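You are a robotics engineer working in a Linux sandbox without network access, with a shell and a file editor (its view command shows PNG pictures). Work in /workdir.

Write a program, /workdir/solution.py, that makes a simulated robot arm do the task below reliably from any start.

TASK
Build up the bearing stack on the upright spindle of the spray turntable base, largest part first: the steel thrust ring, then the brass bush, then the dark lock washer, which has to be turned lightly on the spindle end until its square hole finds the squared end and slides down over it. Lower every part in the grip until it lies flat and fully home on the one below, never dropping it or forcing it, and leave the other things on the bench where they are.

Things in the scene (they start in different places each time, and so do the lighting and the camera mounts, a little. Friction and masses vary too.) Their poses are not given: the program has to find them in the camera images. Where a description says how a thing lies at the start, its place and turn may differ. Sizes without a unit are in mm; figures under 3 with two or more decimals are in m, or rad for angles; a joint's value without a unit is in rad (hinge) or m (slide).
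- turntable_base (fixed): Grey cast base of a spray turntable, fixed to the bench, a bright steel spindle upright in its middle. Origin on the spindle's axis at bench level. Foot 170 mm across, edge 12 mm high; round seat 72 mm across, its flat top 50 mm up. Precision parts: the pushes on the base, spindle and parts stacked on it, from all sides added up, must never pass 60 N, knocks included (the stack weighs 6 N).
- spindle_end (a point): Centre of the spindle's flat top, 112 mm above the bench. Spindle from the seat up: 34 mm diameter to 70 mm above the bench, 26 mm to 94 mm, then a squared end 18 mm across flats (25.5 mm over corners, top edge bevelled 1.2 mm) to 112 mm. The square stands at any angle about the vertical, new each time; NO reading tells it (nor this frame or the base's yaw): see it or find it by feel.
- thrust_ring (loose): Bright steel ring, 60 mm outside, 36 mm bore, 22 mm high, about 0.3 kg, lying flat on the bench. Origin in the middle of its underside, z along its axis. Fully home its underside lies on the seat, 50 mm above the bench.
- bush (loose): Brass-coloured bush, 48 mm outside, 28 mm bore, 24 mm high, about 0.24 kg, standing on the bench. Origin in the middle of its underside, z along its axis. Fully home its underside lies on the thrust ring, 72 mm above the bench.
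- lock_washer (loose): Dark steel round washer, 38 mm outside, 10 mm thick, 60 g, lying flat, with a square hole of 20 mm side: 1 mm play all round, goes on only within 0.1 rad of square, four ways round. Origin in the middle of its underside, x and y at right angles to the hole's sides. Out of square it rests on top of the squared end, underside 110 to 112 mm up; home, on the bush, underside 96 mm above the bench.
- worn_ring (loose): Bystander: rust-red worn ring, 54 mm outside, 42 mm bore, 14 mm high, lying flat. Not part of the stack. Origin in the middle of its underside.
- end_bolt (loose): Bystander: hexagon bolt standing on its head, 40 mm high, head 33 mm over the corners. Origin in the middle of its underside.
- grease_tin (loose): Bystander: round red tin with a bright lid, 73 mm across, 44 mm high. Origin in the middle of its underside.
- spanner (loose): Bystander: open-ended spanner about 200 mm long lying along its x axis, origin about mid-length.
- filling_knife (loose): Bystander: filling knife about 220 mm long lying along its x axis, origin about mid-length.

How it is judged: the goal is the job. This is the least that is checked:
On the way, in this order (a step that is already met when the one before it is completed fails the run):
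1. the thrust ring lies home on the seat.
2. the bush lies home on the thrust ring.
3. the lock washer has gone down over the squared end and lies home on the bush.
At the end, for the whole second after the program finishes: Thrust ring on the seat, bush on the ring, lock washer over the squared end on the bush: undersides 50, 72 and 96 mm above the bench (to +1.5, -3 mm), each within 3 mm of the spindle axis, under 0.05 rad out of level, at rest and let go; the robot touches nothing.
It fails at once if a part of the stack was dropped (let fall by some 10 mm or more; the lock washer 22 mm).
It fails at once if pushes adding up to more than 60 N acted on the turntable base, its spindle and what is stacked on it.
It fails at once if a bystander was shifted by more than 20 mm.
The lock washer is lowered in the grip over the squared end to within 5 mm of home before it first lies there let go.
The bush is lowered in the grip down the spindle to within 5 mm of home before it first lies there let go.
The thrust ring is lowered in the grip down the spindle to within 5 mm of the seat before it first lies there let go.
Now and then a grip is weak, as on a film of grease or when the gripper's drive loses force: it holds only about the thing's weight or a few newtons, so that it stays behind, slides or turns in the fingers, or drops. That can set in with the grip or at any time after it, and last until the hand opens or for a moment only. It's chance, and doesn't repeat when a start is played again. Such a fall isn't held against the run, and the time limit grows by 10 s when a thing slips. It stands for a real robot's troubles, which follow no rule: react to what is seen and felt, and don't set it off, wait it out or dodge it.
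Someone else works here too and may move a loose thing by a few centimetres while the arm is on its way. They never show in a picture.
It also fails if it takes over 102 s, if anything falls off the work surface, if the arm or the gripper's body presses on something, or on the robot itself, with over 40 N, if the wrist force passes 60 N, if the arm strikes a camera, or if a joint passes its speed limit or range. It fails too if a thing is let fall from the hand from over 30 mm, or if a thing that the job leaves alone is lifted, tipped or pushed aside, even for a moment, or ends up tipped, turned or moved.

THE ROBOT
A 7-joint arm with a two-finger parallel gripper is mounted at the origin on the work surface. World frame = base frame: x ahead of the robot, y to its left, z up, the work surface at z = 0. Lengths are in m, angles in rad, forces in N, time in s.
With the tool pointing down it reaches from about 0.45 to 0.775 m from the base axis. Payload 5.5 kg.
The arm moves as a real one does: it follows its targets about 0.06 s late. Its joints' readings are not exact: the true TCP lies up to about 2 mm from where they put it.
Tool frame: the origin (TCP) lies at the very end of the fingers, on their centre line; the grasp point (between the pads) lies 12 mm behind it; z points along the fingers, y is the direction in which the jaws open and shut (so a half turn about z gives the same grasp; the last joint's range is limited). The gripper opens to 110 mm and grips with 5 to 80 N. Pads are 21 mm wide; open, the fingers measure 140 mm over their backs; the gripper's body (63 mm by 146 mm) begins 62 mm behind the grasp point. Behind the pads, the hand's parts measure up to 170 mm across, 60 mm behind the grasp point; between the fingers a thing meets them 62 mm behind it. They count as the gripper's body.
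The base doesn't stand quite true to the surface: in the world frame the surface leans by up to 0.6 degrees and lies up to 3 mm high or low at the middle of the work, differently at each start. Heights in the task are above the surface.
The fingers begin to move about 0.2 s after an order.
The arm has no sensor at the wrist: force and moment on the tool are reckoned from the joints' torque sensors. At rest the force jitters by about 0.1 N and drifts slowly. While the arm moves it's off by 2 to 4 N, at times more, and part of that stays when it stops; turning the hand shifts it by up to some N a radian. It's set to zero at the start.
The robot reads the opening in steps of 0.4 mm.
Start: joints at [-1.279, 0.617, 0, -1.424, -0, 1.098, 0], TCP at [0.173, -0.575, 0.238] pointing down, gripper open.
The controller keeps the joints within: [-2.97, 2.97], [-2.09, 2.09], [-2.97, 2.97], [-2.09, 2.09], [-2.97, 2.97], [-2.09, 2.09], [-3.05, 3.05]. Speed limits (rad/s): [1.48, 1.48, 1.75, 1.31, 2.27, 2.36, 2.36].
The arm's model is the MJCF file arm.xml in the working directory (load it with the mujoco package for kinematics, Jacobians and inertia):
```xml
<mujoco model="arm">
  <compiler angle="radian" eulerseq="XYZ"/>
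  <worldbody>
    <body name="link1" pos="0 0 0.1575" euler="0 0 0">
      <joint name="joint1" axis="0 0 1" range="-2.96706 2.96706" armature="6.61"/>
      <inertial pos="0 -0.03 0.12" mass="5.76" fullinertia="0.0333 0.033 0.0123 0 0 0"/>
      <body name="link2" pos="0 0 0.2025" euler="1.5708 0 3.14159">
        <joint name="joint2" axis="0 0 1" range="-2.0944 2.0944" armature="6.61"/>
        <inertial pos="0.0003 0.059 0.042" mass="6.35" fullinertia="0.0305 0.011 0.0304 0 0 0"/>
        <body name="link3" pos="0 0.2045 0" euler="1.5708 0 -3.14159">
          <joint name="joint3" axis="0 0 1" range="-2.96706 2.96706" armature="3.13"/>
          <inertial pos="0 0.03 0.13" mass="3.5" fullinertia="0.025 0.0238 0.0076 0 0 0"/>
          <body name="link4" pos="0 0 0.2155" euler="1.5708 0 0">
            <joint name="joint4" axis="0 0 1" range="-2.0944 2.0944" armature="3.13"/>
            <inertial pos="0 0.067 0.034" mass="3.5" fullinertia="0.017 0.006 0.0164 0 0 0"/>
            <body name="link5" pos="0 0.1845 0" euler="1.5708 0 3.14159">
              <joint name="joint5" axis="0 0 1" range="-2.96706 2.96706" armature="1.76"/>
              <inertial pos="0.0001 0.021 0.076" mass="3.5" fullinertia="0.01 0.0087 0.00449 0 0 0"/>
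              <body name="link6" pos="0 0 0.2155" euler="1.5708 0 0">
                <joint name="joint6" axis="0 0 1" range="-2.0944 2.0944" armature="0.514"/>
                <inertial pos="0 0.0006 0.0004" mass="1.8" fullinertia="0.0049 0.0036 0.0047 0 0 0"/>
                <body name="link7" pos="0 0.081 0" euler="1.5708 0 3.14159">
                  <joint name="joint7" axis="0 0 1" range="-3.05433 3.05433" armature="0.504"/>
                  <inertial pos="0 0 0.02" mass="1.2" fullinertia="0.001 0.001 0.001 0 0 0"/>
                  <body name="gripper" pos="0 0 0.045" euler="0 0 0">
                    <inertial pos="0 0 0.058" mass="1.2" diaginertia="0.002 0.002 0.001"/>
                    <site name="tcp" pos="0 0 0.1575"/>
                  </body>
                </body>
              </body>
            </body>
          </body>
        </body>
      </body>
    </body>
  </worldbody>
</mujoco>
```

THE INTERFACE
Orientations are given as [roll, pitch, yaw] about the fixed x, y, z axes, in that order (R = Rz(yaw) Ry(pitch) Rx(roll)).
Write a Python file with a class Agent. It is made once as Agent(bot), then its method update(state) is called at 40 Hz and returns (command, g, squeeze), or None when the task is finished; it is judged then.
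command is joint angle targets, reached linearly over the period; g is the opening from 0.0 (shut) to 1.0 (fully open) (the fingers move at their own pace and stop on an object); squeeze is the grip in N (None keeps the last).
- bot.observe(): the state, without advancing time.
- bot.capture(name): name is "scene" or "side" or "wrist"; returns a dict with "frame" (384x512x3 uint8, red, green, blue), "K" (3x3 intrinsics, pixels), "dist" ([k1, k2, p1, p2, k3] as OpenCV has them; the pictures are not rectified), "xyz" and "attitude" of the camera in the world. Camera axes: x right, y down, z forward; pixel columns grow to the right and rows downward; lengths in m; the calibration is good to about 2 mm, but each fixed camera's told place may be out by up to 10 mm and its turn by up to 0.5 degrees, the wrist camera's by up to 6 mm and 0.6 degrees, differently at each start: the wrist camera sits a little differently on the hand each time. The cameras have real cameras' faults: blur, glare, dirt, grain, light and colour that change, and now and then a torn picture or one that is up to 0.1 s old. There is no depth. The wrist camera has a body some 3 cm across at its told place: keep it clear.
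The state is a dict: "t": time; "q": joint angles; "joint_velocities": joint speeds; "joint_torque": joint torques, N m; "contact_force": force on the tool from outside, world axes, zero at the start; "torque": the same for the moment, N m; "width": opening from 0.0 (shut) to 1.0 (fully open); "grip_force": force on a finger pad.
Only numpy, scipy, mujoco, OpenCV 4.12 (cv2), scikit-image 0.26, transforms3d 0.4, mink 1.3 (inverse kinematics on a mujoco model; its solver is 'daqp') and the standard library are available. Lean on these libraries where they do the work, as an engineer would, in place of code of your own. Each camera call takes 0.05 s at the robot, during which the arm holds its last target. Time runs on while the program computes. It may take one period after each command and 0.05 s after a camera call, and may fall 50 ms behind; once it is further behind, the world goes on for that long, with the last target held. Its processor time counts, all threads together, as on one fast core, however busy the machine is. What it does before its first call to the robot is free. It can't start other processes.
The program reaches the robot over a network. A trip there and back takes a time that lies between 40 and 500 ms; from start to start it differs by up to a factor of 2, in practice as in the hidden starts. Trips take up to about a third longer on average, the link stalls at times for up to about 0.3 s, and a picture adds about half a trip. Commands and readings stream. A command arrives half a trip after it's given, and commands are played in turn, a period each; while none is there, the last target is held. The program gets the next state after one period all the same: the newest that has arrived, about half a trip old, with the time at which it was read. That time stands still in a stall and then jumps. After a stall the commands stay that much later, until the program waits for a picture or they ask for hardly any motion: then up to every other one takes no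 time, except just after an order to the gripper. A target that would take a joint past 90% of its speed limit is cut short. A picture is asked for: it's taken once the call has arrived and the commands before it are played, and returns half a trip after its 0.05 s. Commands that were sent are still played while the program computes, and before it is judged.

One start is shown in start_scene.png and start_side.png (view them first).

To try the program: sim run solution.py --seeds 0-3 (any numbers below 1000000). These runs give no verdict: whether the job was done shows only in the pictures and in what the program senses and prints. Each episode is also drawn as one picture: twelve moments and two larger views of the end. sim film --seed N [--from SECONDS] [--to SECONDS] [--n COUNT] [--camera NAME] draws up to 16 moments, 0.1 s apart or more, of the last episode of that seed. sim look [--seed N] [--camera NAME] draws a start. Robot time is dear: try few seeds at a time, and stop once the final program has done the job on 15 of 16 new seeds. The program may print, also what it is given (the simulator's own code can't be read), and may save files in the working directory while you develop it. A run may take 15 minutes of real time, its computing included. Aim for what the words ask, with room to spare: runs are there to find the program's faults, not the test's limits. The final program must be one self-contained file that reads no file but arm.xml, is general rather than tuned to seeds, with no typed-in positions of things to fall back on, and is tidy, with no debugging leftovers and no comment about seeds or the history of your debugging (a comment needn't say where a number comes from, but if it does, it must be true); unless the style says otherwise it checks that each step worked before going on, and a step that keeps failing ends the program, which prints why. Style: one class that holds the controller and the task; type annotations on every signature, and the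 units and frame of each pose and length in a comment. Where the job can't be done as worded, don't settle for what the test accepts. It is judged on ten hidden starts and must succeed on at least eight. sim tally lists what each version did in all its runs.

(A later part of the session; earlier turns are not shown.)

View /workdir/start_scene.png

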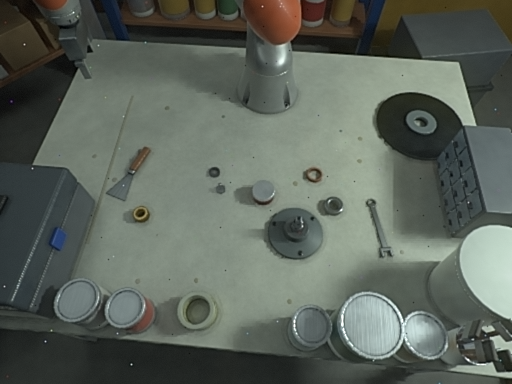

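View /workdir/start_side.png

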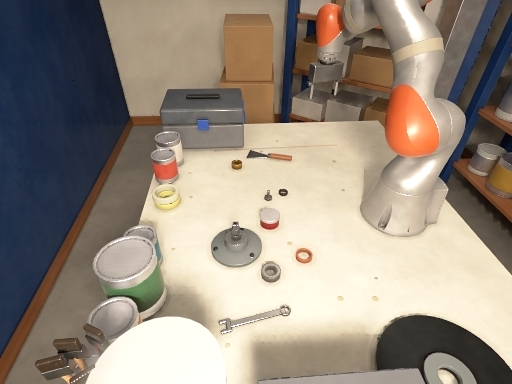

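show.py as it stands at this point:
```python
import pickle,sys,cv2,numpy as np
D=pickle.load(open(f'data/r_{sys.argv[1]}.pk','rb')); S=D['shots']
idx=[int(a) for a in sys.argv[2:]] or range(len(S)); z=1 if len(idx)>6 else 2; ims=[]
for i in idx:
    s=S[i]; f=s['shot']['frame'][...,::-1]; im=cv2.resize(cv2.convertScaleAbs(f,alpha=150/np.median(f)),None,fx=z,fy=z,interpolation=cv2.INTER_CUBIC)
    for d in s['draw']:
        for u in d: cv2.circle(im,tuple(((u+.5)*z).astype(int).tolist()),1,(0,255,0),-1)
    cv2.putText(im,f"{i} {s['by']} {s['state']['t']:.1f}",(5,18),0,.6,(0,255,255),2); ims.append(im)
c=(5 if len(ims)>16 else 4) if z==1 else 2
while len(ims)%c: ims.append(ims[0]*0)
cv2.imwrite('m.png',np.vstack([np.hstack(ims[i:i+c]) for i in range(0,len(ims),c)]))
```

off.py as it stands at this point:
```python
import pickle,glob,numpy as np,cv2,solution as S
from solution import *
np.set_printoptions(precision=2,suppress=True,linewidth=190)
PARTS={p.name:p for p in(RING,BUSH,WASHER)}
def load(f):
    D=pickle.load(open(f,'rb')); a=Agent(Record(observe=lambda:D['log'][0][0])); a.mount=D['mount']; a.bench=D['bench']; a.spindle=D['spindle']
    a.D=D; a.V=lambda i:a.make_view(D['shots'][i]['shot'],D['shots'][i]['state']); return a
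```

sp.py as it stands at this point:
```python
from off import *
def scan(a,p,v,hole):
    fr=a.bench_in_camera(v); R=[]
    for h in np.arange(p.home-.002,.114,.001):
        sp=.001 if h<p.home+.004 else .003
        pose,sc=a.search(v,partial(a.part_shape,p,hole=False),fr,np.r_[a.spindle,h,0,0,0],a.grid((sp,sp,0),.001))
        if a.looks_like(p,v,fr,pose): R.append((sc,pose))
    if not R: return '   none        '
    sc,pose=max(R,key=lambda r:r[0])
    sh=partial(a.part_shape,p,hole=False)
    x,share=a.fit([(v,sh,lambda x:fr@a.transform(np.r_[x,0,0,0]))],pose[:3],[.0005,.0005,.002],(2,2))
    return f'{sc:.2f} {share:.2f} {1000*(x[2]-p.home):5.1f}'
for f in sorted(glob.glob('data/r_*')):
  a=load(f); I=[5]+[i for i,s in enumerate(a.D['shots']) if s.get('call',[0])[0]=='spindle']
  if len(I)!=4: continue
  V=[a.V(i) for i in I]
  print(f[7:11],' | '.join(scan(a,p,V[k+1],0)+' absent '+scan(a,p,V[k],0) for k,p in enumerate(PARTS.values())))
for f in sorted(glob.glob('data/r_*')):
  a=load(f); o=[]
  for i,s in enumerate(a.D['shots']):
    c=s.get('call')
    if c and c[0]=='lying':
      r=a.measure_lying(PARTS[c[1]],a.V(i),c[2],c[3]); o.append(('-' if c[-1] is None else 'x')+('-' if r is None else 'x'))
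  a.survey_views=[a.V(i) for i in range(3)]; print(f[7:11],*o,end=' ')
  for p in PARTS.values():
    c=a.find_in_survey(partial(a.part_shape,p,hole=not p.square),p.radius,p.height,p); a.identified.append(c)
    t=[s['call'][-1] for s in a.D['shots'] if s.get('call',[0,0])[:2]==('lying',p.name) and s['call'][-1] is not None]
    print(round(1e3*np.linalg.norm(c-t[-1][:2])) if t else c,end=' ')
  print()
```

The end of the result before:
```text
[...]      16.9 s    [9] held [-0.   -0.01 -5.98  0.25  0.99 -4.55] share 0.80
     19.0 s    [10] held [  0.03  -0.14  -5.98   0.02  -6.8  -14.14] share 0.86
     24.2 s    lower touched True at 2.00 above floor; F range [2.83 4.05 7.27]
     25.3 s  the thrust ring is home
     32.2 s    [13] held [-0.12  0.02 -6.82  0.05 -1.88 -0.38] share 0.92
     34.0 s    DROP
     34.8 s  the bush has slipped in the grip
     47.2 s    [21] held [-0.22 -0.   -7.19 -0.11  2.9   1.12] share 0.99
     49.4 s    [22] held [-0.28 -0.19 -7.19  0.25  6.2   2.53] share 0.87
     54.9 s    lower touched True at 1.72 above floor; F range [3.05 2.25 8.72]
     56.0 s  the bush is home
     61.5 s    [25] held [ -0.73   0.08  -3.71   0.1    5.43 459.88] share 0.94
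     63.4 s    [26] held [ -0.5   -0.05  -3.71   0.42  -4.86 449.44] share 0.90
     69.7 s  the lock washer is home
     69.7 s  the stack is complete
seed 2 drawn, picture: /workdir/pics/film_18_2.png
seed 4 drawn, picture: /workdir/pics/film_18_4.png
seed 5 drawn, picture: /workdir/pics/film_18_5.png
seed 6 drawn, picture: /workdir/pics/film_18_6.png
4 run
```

```bash
cd /workdir; python show.py 5293 18 19 20 21 2>/dev/null || python show.py 5293 18 19; cp m.png m0.png; python show.py 6269 $(seq 10 21); python - <<'E'
from off import *
a=load('data/r_5702.pk')
for st,q,o in a.D['log'][::4]:
    if 63.4<st['t']<69.7: a.state=st; print(round(st['t'],2),round(a.measured_height()*1e3,1),st['contact_force'],round(st['width']*110,1),round(st['grip_force'],1),o)
E
python show.py 6269 $(seq 10 21); cp m.png m1.png; python show.py 5702 26 27
```

View /workdir/pics/film_18_2.png

View /workdir/m1.png

```text
63.44 133.7 [-3.15 -1.24 -0.5 ] 37.0 16.0 0.0
63.55 133.7 [-3.07 -1.14 -0.27] 37.0 16.0 0.0
63.64 133.7 [-2.95 -1.23 -0.3 ] 37.0 16.0 0.0
63.74 133.6 [-3.68 -1.08 -0.57] 37.0 16.0 0.0
63.83 132.7 [-3.7  -0.99 -0.42] 37.0 16.0 0.0
63.92 130.3 [-4.36  0.32 -0.08] 37.0 16.0 0.0
64.04 126.7 [-5.2  -0.58 -1.27] 37.0 16.0 0.0
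64.14 123.7 [-4.15 -0.57 -0.59] 37.0 16.0 0.0
64.23 121.0 [-3.99 -1.21  0.59] 37.0 16.0 0.0
64.33 118.5 [-4.03 -1.53  0.54] 37.0 16.0 0.0
64.44 117.7 [-3.95 -1.48 -0.11] 37.0 16.0 0.0
64.54 117.2 [-4.71 -1.2   0.29] 37.0 16.0 0.0
64.65 116.7 [-5.09 -0.68  0.65] 37.0 16.0 0.0
64.74 116.2 [-5.81 -1.11  0.4 ] 37.0 16.0 0.0
64.84 115.7 [-5.75 -0.72 -0.06] 37.0 16.0 0.0
64.93 115.3 [-5.67 -0.72  0.18] 37.0 16.0 0.0
65.04 114.7 [-4.98 -0.6  -0.02] 37.0 16.0 0.0
65.14 114.2 [-5.37 -0.36  0.53] 37.0 16.0 0.0
65.25 113.7 [-5.   -0.49  0.28] 37.0 16.0 0.0
65.33 113.3 [-5.22 -0.33 -0.23] 37.0 16.0 0.0
65.44 112.0 [-4.56 -1.02  0.16] 37.0 16.0 0.0
65.54 109.2 [-4.04 -1.6   1.34] 37.0 16.0 0.0
65.64 106.2 [-5.3  -1.07  0.25] 37.0 16.0 0.0
65.74 103.5 [-3.98 -1.58  0.28] 37.0 16.0 0.0
65.84 102.5 [-4.41 -2.23  0.24] 37.0 16.0 0.0
65.94 102.1 [-5.05 -2.16  0.59] 37.0 16.0 0.0
66.04 101.6 [-5.9  -1.85  0.42] 37.0 16.0 0.0
66.13 101.1 [-6.03 -1.94 -0.14] 37.0 16.0 0.0
66.24 100.8 [-6.28 -1.7  -0.57] 37.0 16.0 0.0
66.31 100.6 [-6.04 -1.82 -0.48] 37.0 16.0 0.0
66.44 100.4 [-5.85 -1.99 -0.53] 37.0 16.0 0.0
66.54 100.4 [-5.97 -2.11 -0.41] 37.0 16.0 0.0
66.62 100.2 [-5.45 -2.22 -0.44] 37.0 16.0 0.0
66.74 100.1 [-5.58 -1.94 -0.67] 37.0 16.0 0.0
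66.84 99.9 [-5.45 -1.92 -0.53] 37.0 16.0 0.0
66.93 99.8 [-4.91 -1.73 -0.51] 37.0 16.0 0.0
67.04 99.6 [-4.61 -1.81 -0.66] 37.0 16.0 0.0
67.14 99.4 [-4.65 -1.65 -0.59] 37.0 16.0 0.0
67.23 99.3 [-4.26 -1.79 -0.49] 37.0 16.0 0.0
67.34 99.2 [-4.62 -1.86  1.41] 37.0 16.0 0.0
67.44 99.1 [-4.28 -1.38  1.5 ] 37.0 16.0 0.0
67.55 98.9 [-4.14 -1.13  1.43] 37.0 16.0 0.0
67.64 98.8 [-3.99 -1.03  0.98] 37.0 16.0 0.0
67.74 98.6 [-3.88 -0.88  1.25] 37.0 16.0 0.0
67.85 98.4 [-3.64 -0.51  1.52] 37.0 16.0 0.0
67.94 98.3 [-3.77 -0.14  1.55] 37.0 16.0 0.0
68.04 98.2 [-3.77 -0.    1.68] 37.0 16.0 0.0
68.14 98.0 [-3.68  0.16  1.83] 37.0 16.0 0.0
68.24 97.9 [-3.56  0.15  2.09] 37.0 16.0 0.0
68.34 97.8 [-3.46  0.08  2.01] 37.0 16.0 0.0
68.78 97.8 [-3.65  0.1   1.99] 37.0 16.0 0.05
68.88 97.8 [-3.7   0.17  2.13] 37.0 16.0 0.05
68.98 97.8 [-3.75  0.11  2.11] 37.0 16.0 0.05
69.09 97.7 [-3.71  0.    0.57] 44.1 0.0 0.05
69.18 97.7 [-3.74 -0.01  0.61] 49.0 0.0 0.05
69.28 97.7 [-3.72 -0.03  0.65] 49.8 0.0 0.05
69.38 98.8 [-3.16 -0.26 -1.39] 49.8 0.0 0.05
69.48 106.8 [-3.49  1.51 -1.62] 50.2 0.0 0.05
69.58 120.5 [-5.26  0.06 -0.73] 50.2 0.0 0.05
69.68 134.7 [-3.79 -0.37  0.99] 50.2 0.0 0.05
```

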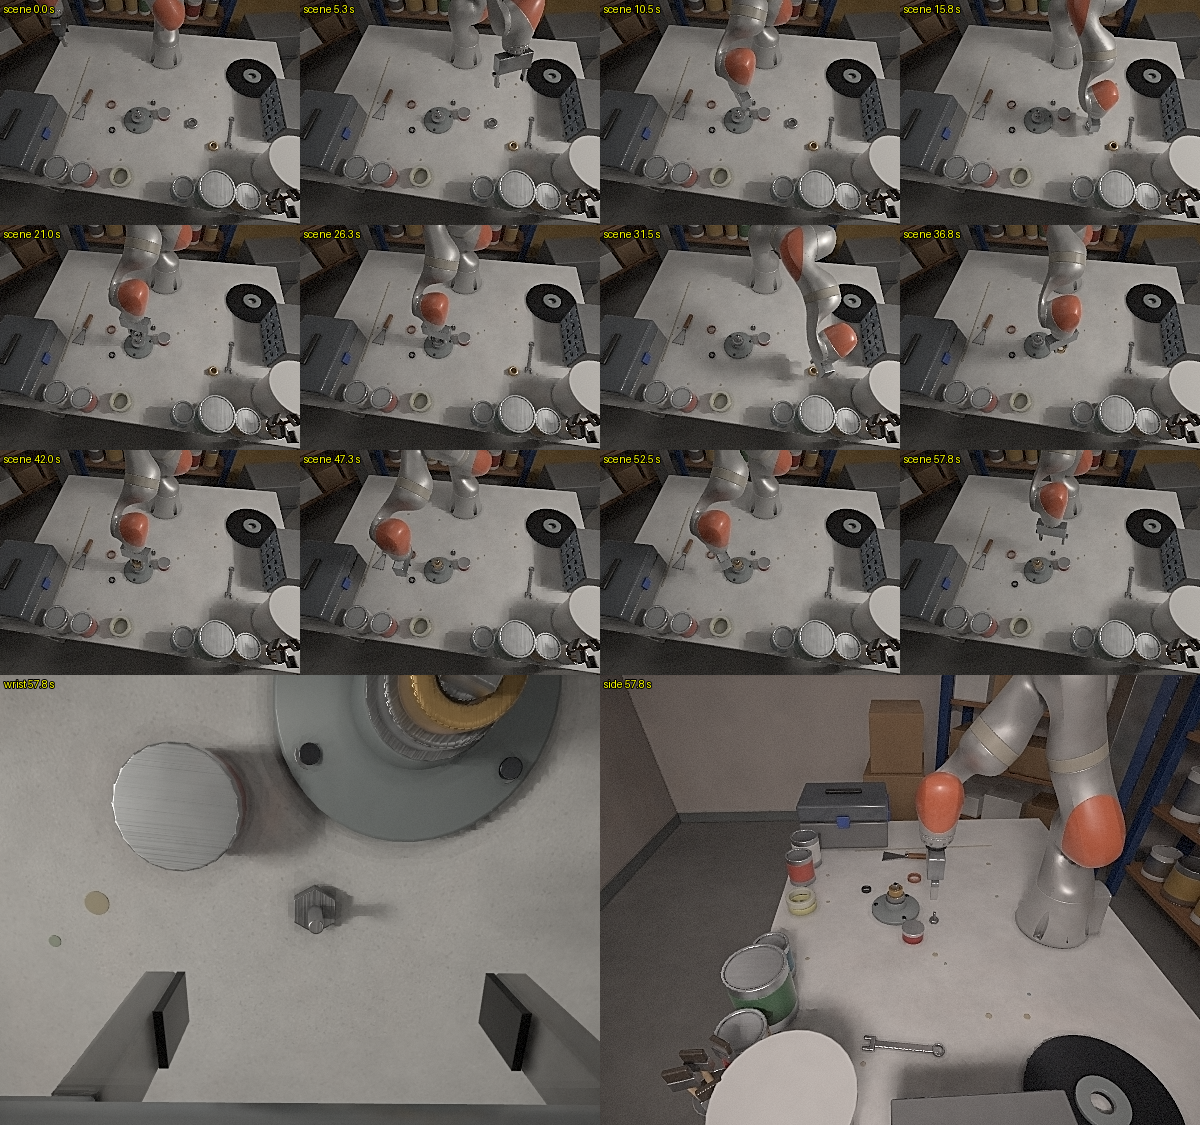

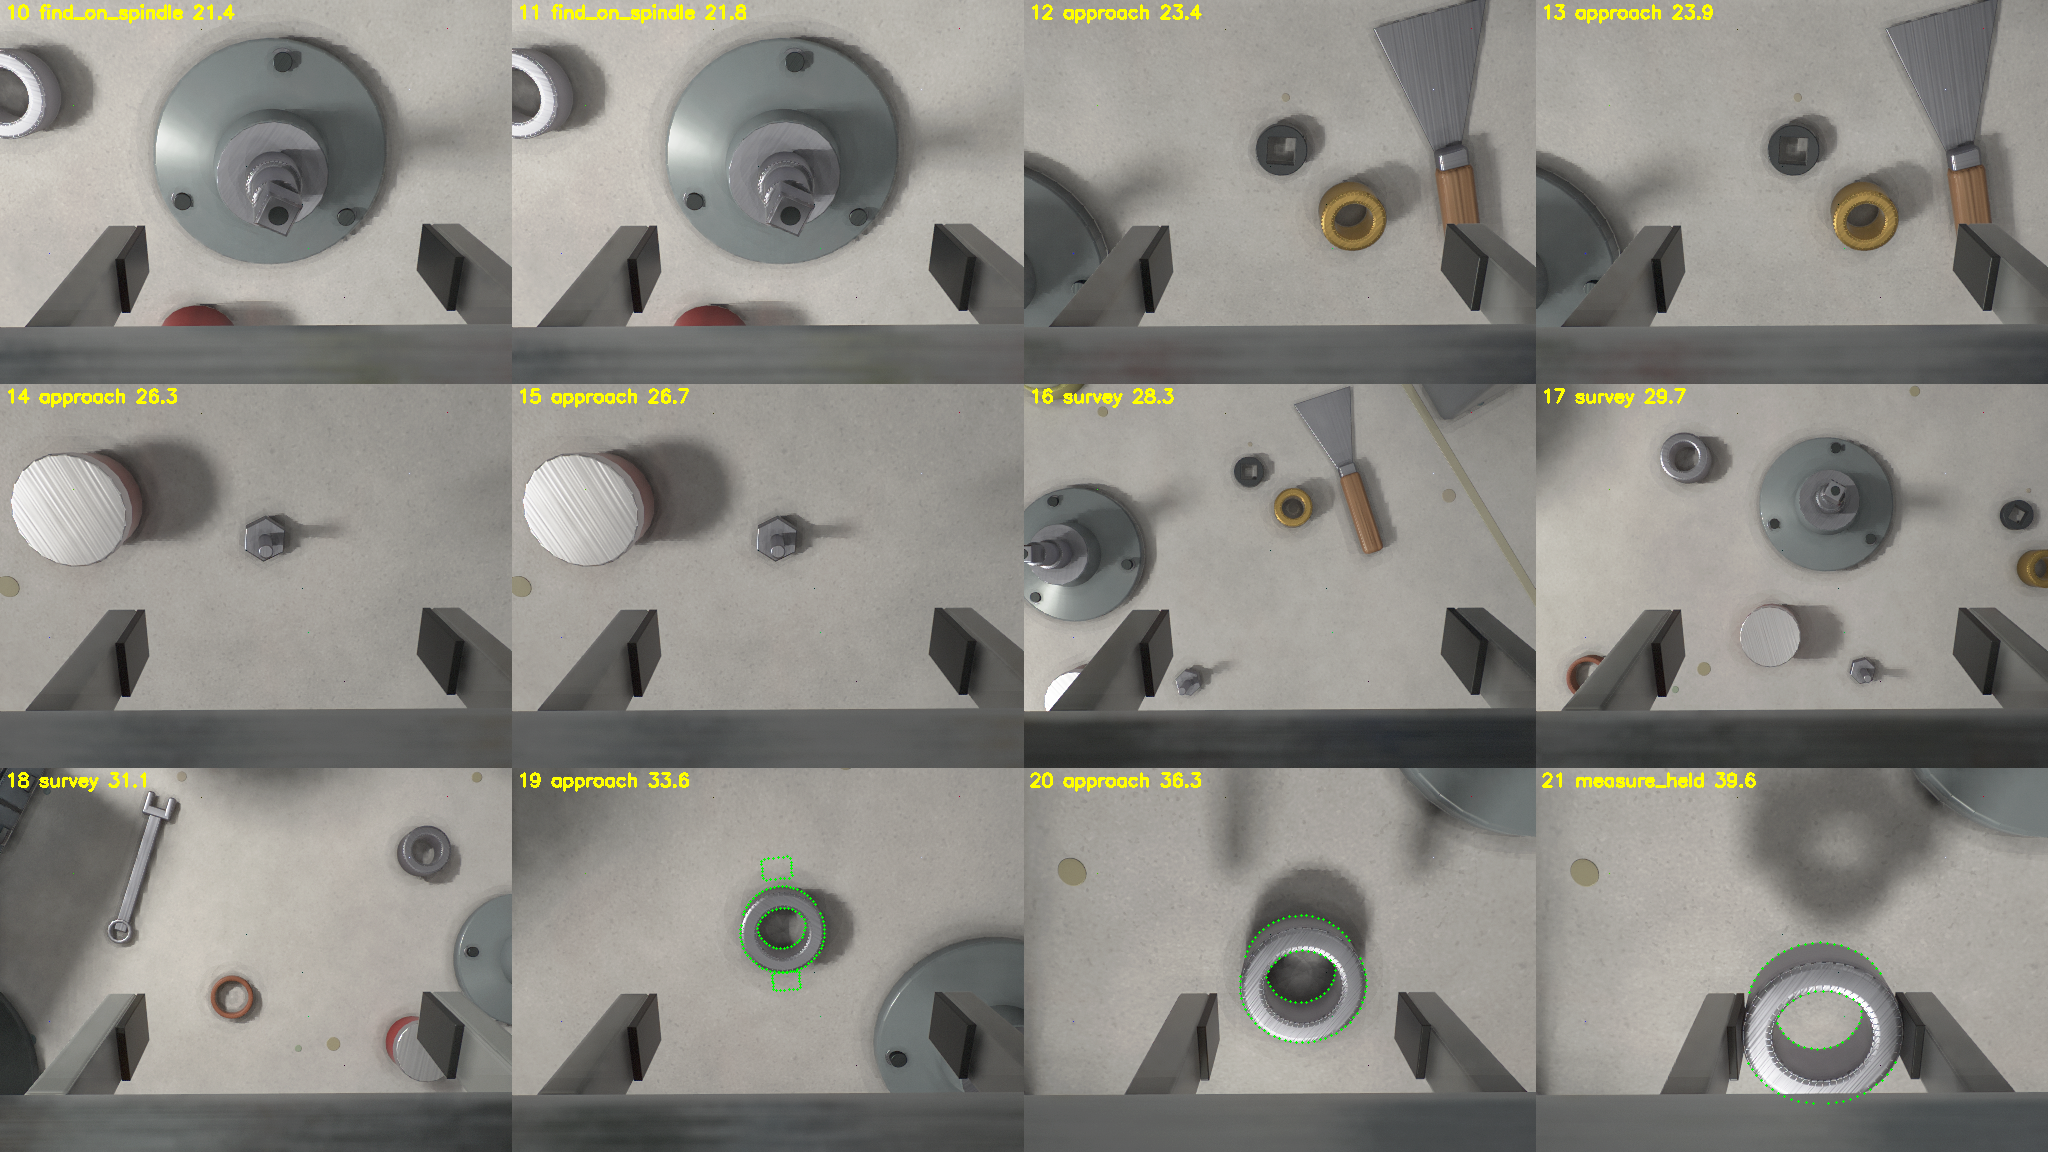

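```bash
cd /workdir; cat > fp.py <<'E'
from off import *
A=[];b=[]
T={p:[] for p in PARTS}; F={p:[] for p in PARTS}
for f in sorted(glob.glob('data/r_*')):
  a=load(f); v=a.V(5); E=np.mean([np.abs(np.diff(a.V(i).image[300:,200:330].mean((1,2)))) for i in range(3)],0); row=300.5+E.argmax()
  C=np.linalg.inv(a.tool_in_camera(v,a.mount)); d=C[:3,:3]@np.linalg.inv(v.K)@[265,row,1]; k=d[0]/d[2]; A.append([1,-k]); b.append(C[0,3]-k*C[2,3])
  for i,s in enumerate(a.D['shots']):
    if s['by'] not in('approach','calibrate') or (f[7:11]=='5342' and i>12): continue
    v=a.V(i); fr=a.bench_in_camera(v); c=s.get('call')
    for p in PARTS.values():
      sh=partial(a.part_shape,p,hole=not p.square); seen=[]
      for ce in a.circles(v,fr,p.radius,p.height/2):
        pose,sc=a.search(v,sh,fr,np.r_[ce,0,0,0,0],a.grid((.007,.007,0),.0005))
        if sc<.3 or not a.looks_like(p,v,fr,pose) or any(np.linalg.norm(pose[:2]-o)<.002 for o in seen): continue
        seen.append(pose[:2])
        x,share=a.fit([(v,sh,lambda x:fr@a.transform(np.r_[x,0,0,0,0]))],pose[:2],[.002]*2,(3,2))
        px=a.project(v,fr,np.r_[x,.005][None])[0]
        im=cv2.resize(cv2.getRectSubPix(v.image,(130,130),tuple(px.tolist()))/v.tint.mean()*150,(84,84))[...,::-1].clip(0,255).astype('u1').copy()
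        cv2.putText(im,f'{sc:.2f} {share:.2f}',(0,11),0,.42,(0,255,255),1); T[p.name].append((share+sc,im))
x=np.linalg.lstsq(np.array(A),np.array(b),rcond=None)[0]; print('edge x,z',x*1e3,(np.array(A)@x-b)*1e3)
rows=[]
for p in T:
  L=[i for _,i in sorted(T[p],key=lambda t:t[0])]; print(p,len(L)); L=(L+[L[0]*0]*88)[:88]
  rows+=[np.hstack(L[i:i+22]) for i in range(0,88,22)]
cv2.imwrite('m.png',np.vstack(rows))
E
python fp.py
```

View /workdir/m.png

```text
edge x,z [-24.1  -77.09] [-0.06  0.04  0.05  0.05 -0.05 -0.05  0.08  0.06 -0.09 -0.02]
thrust ring 187
bush 37
lock washer 116
```

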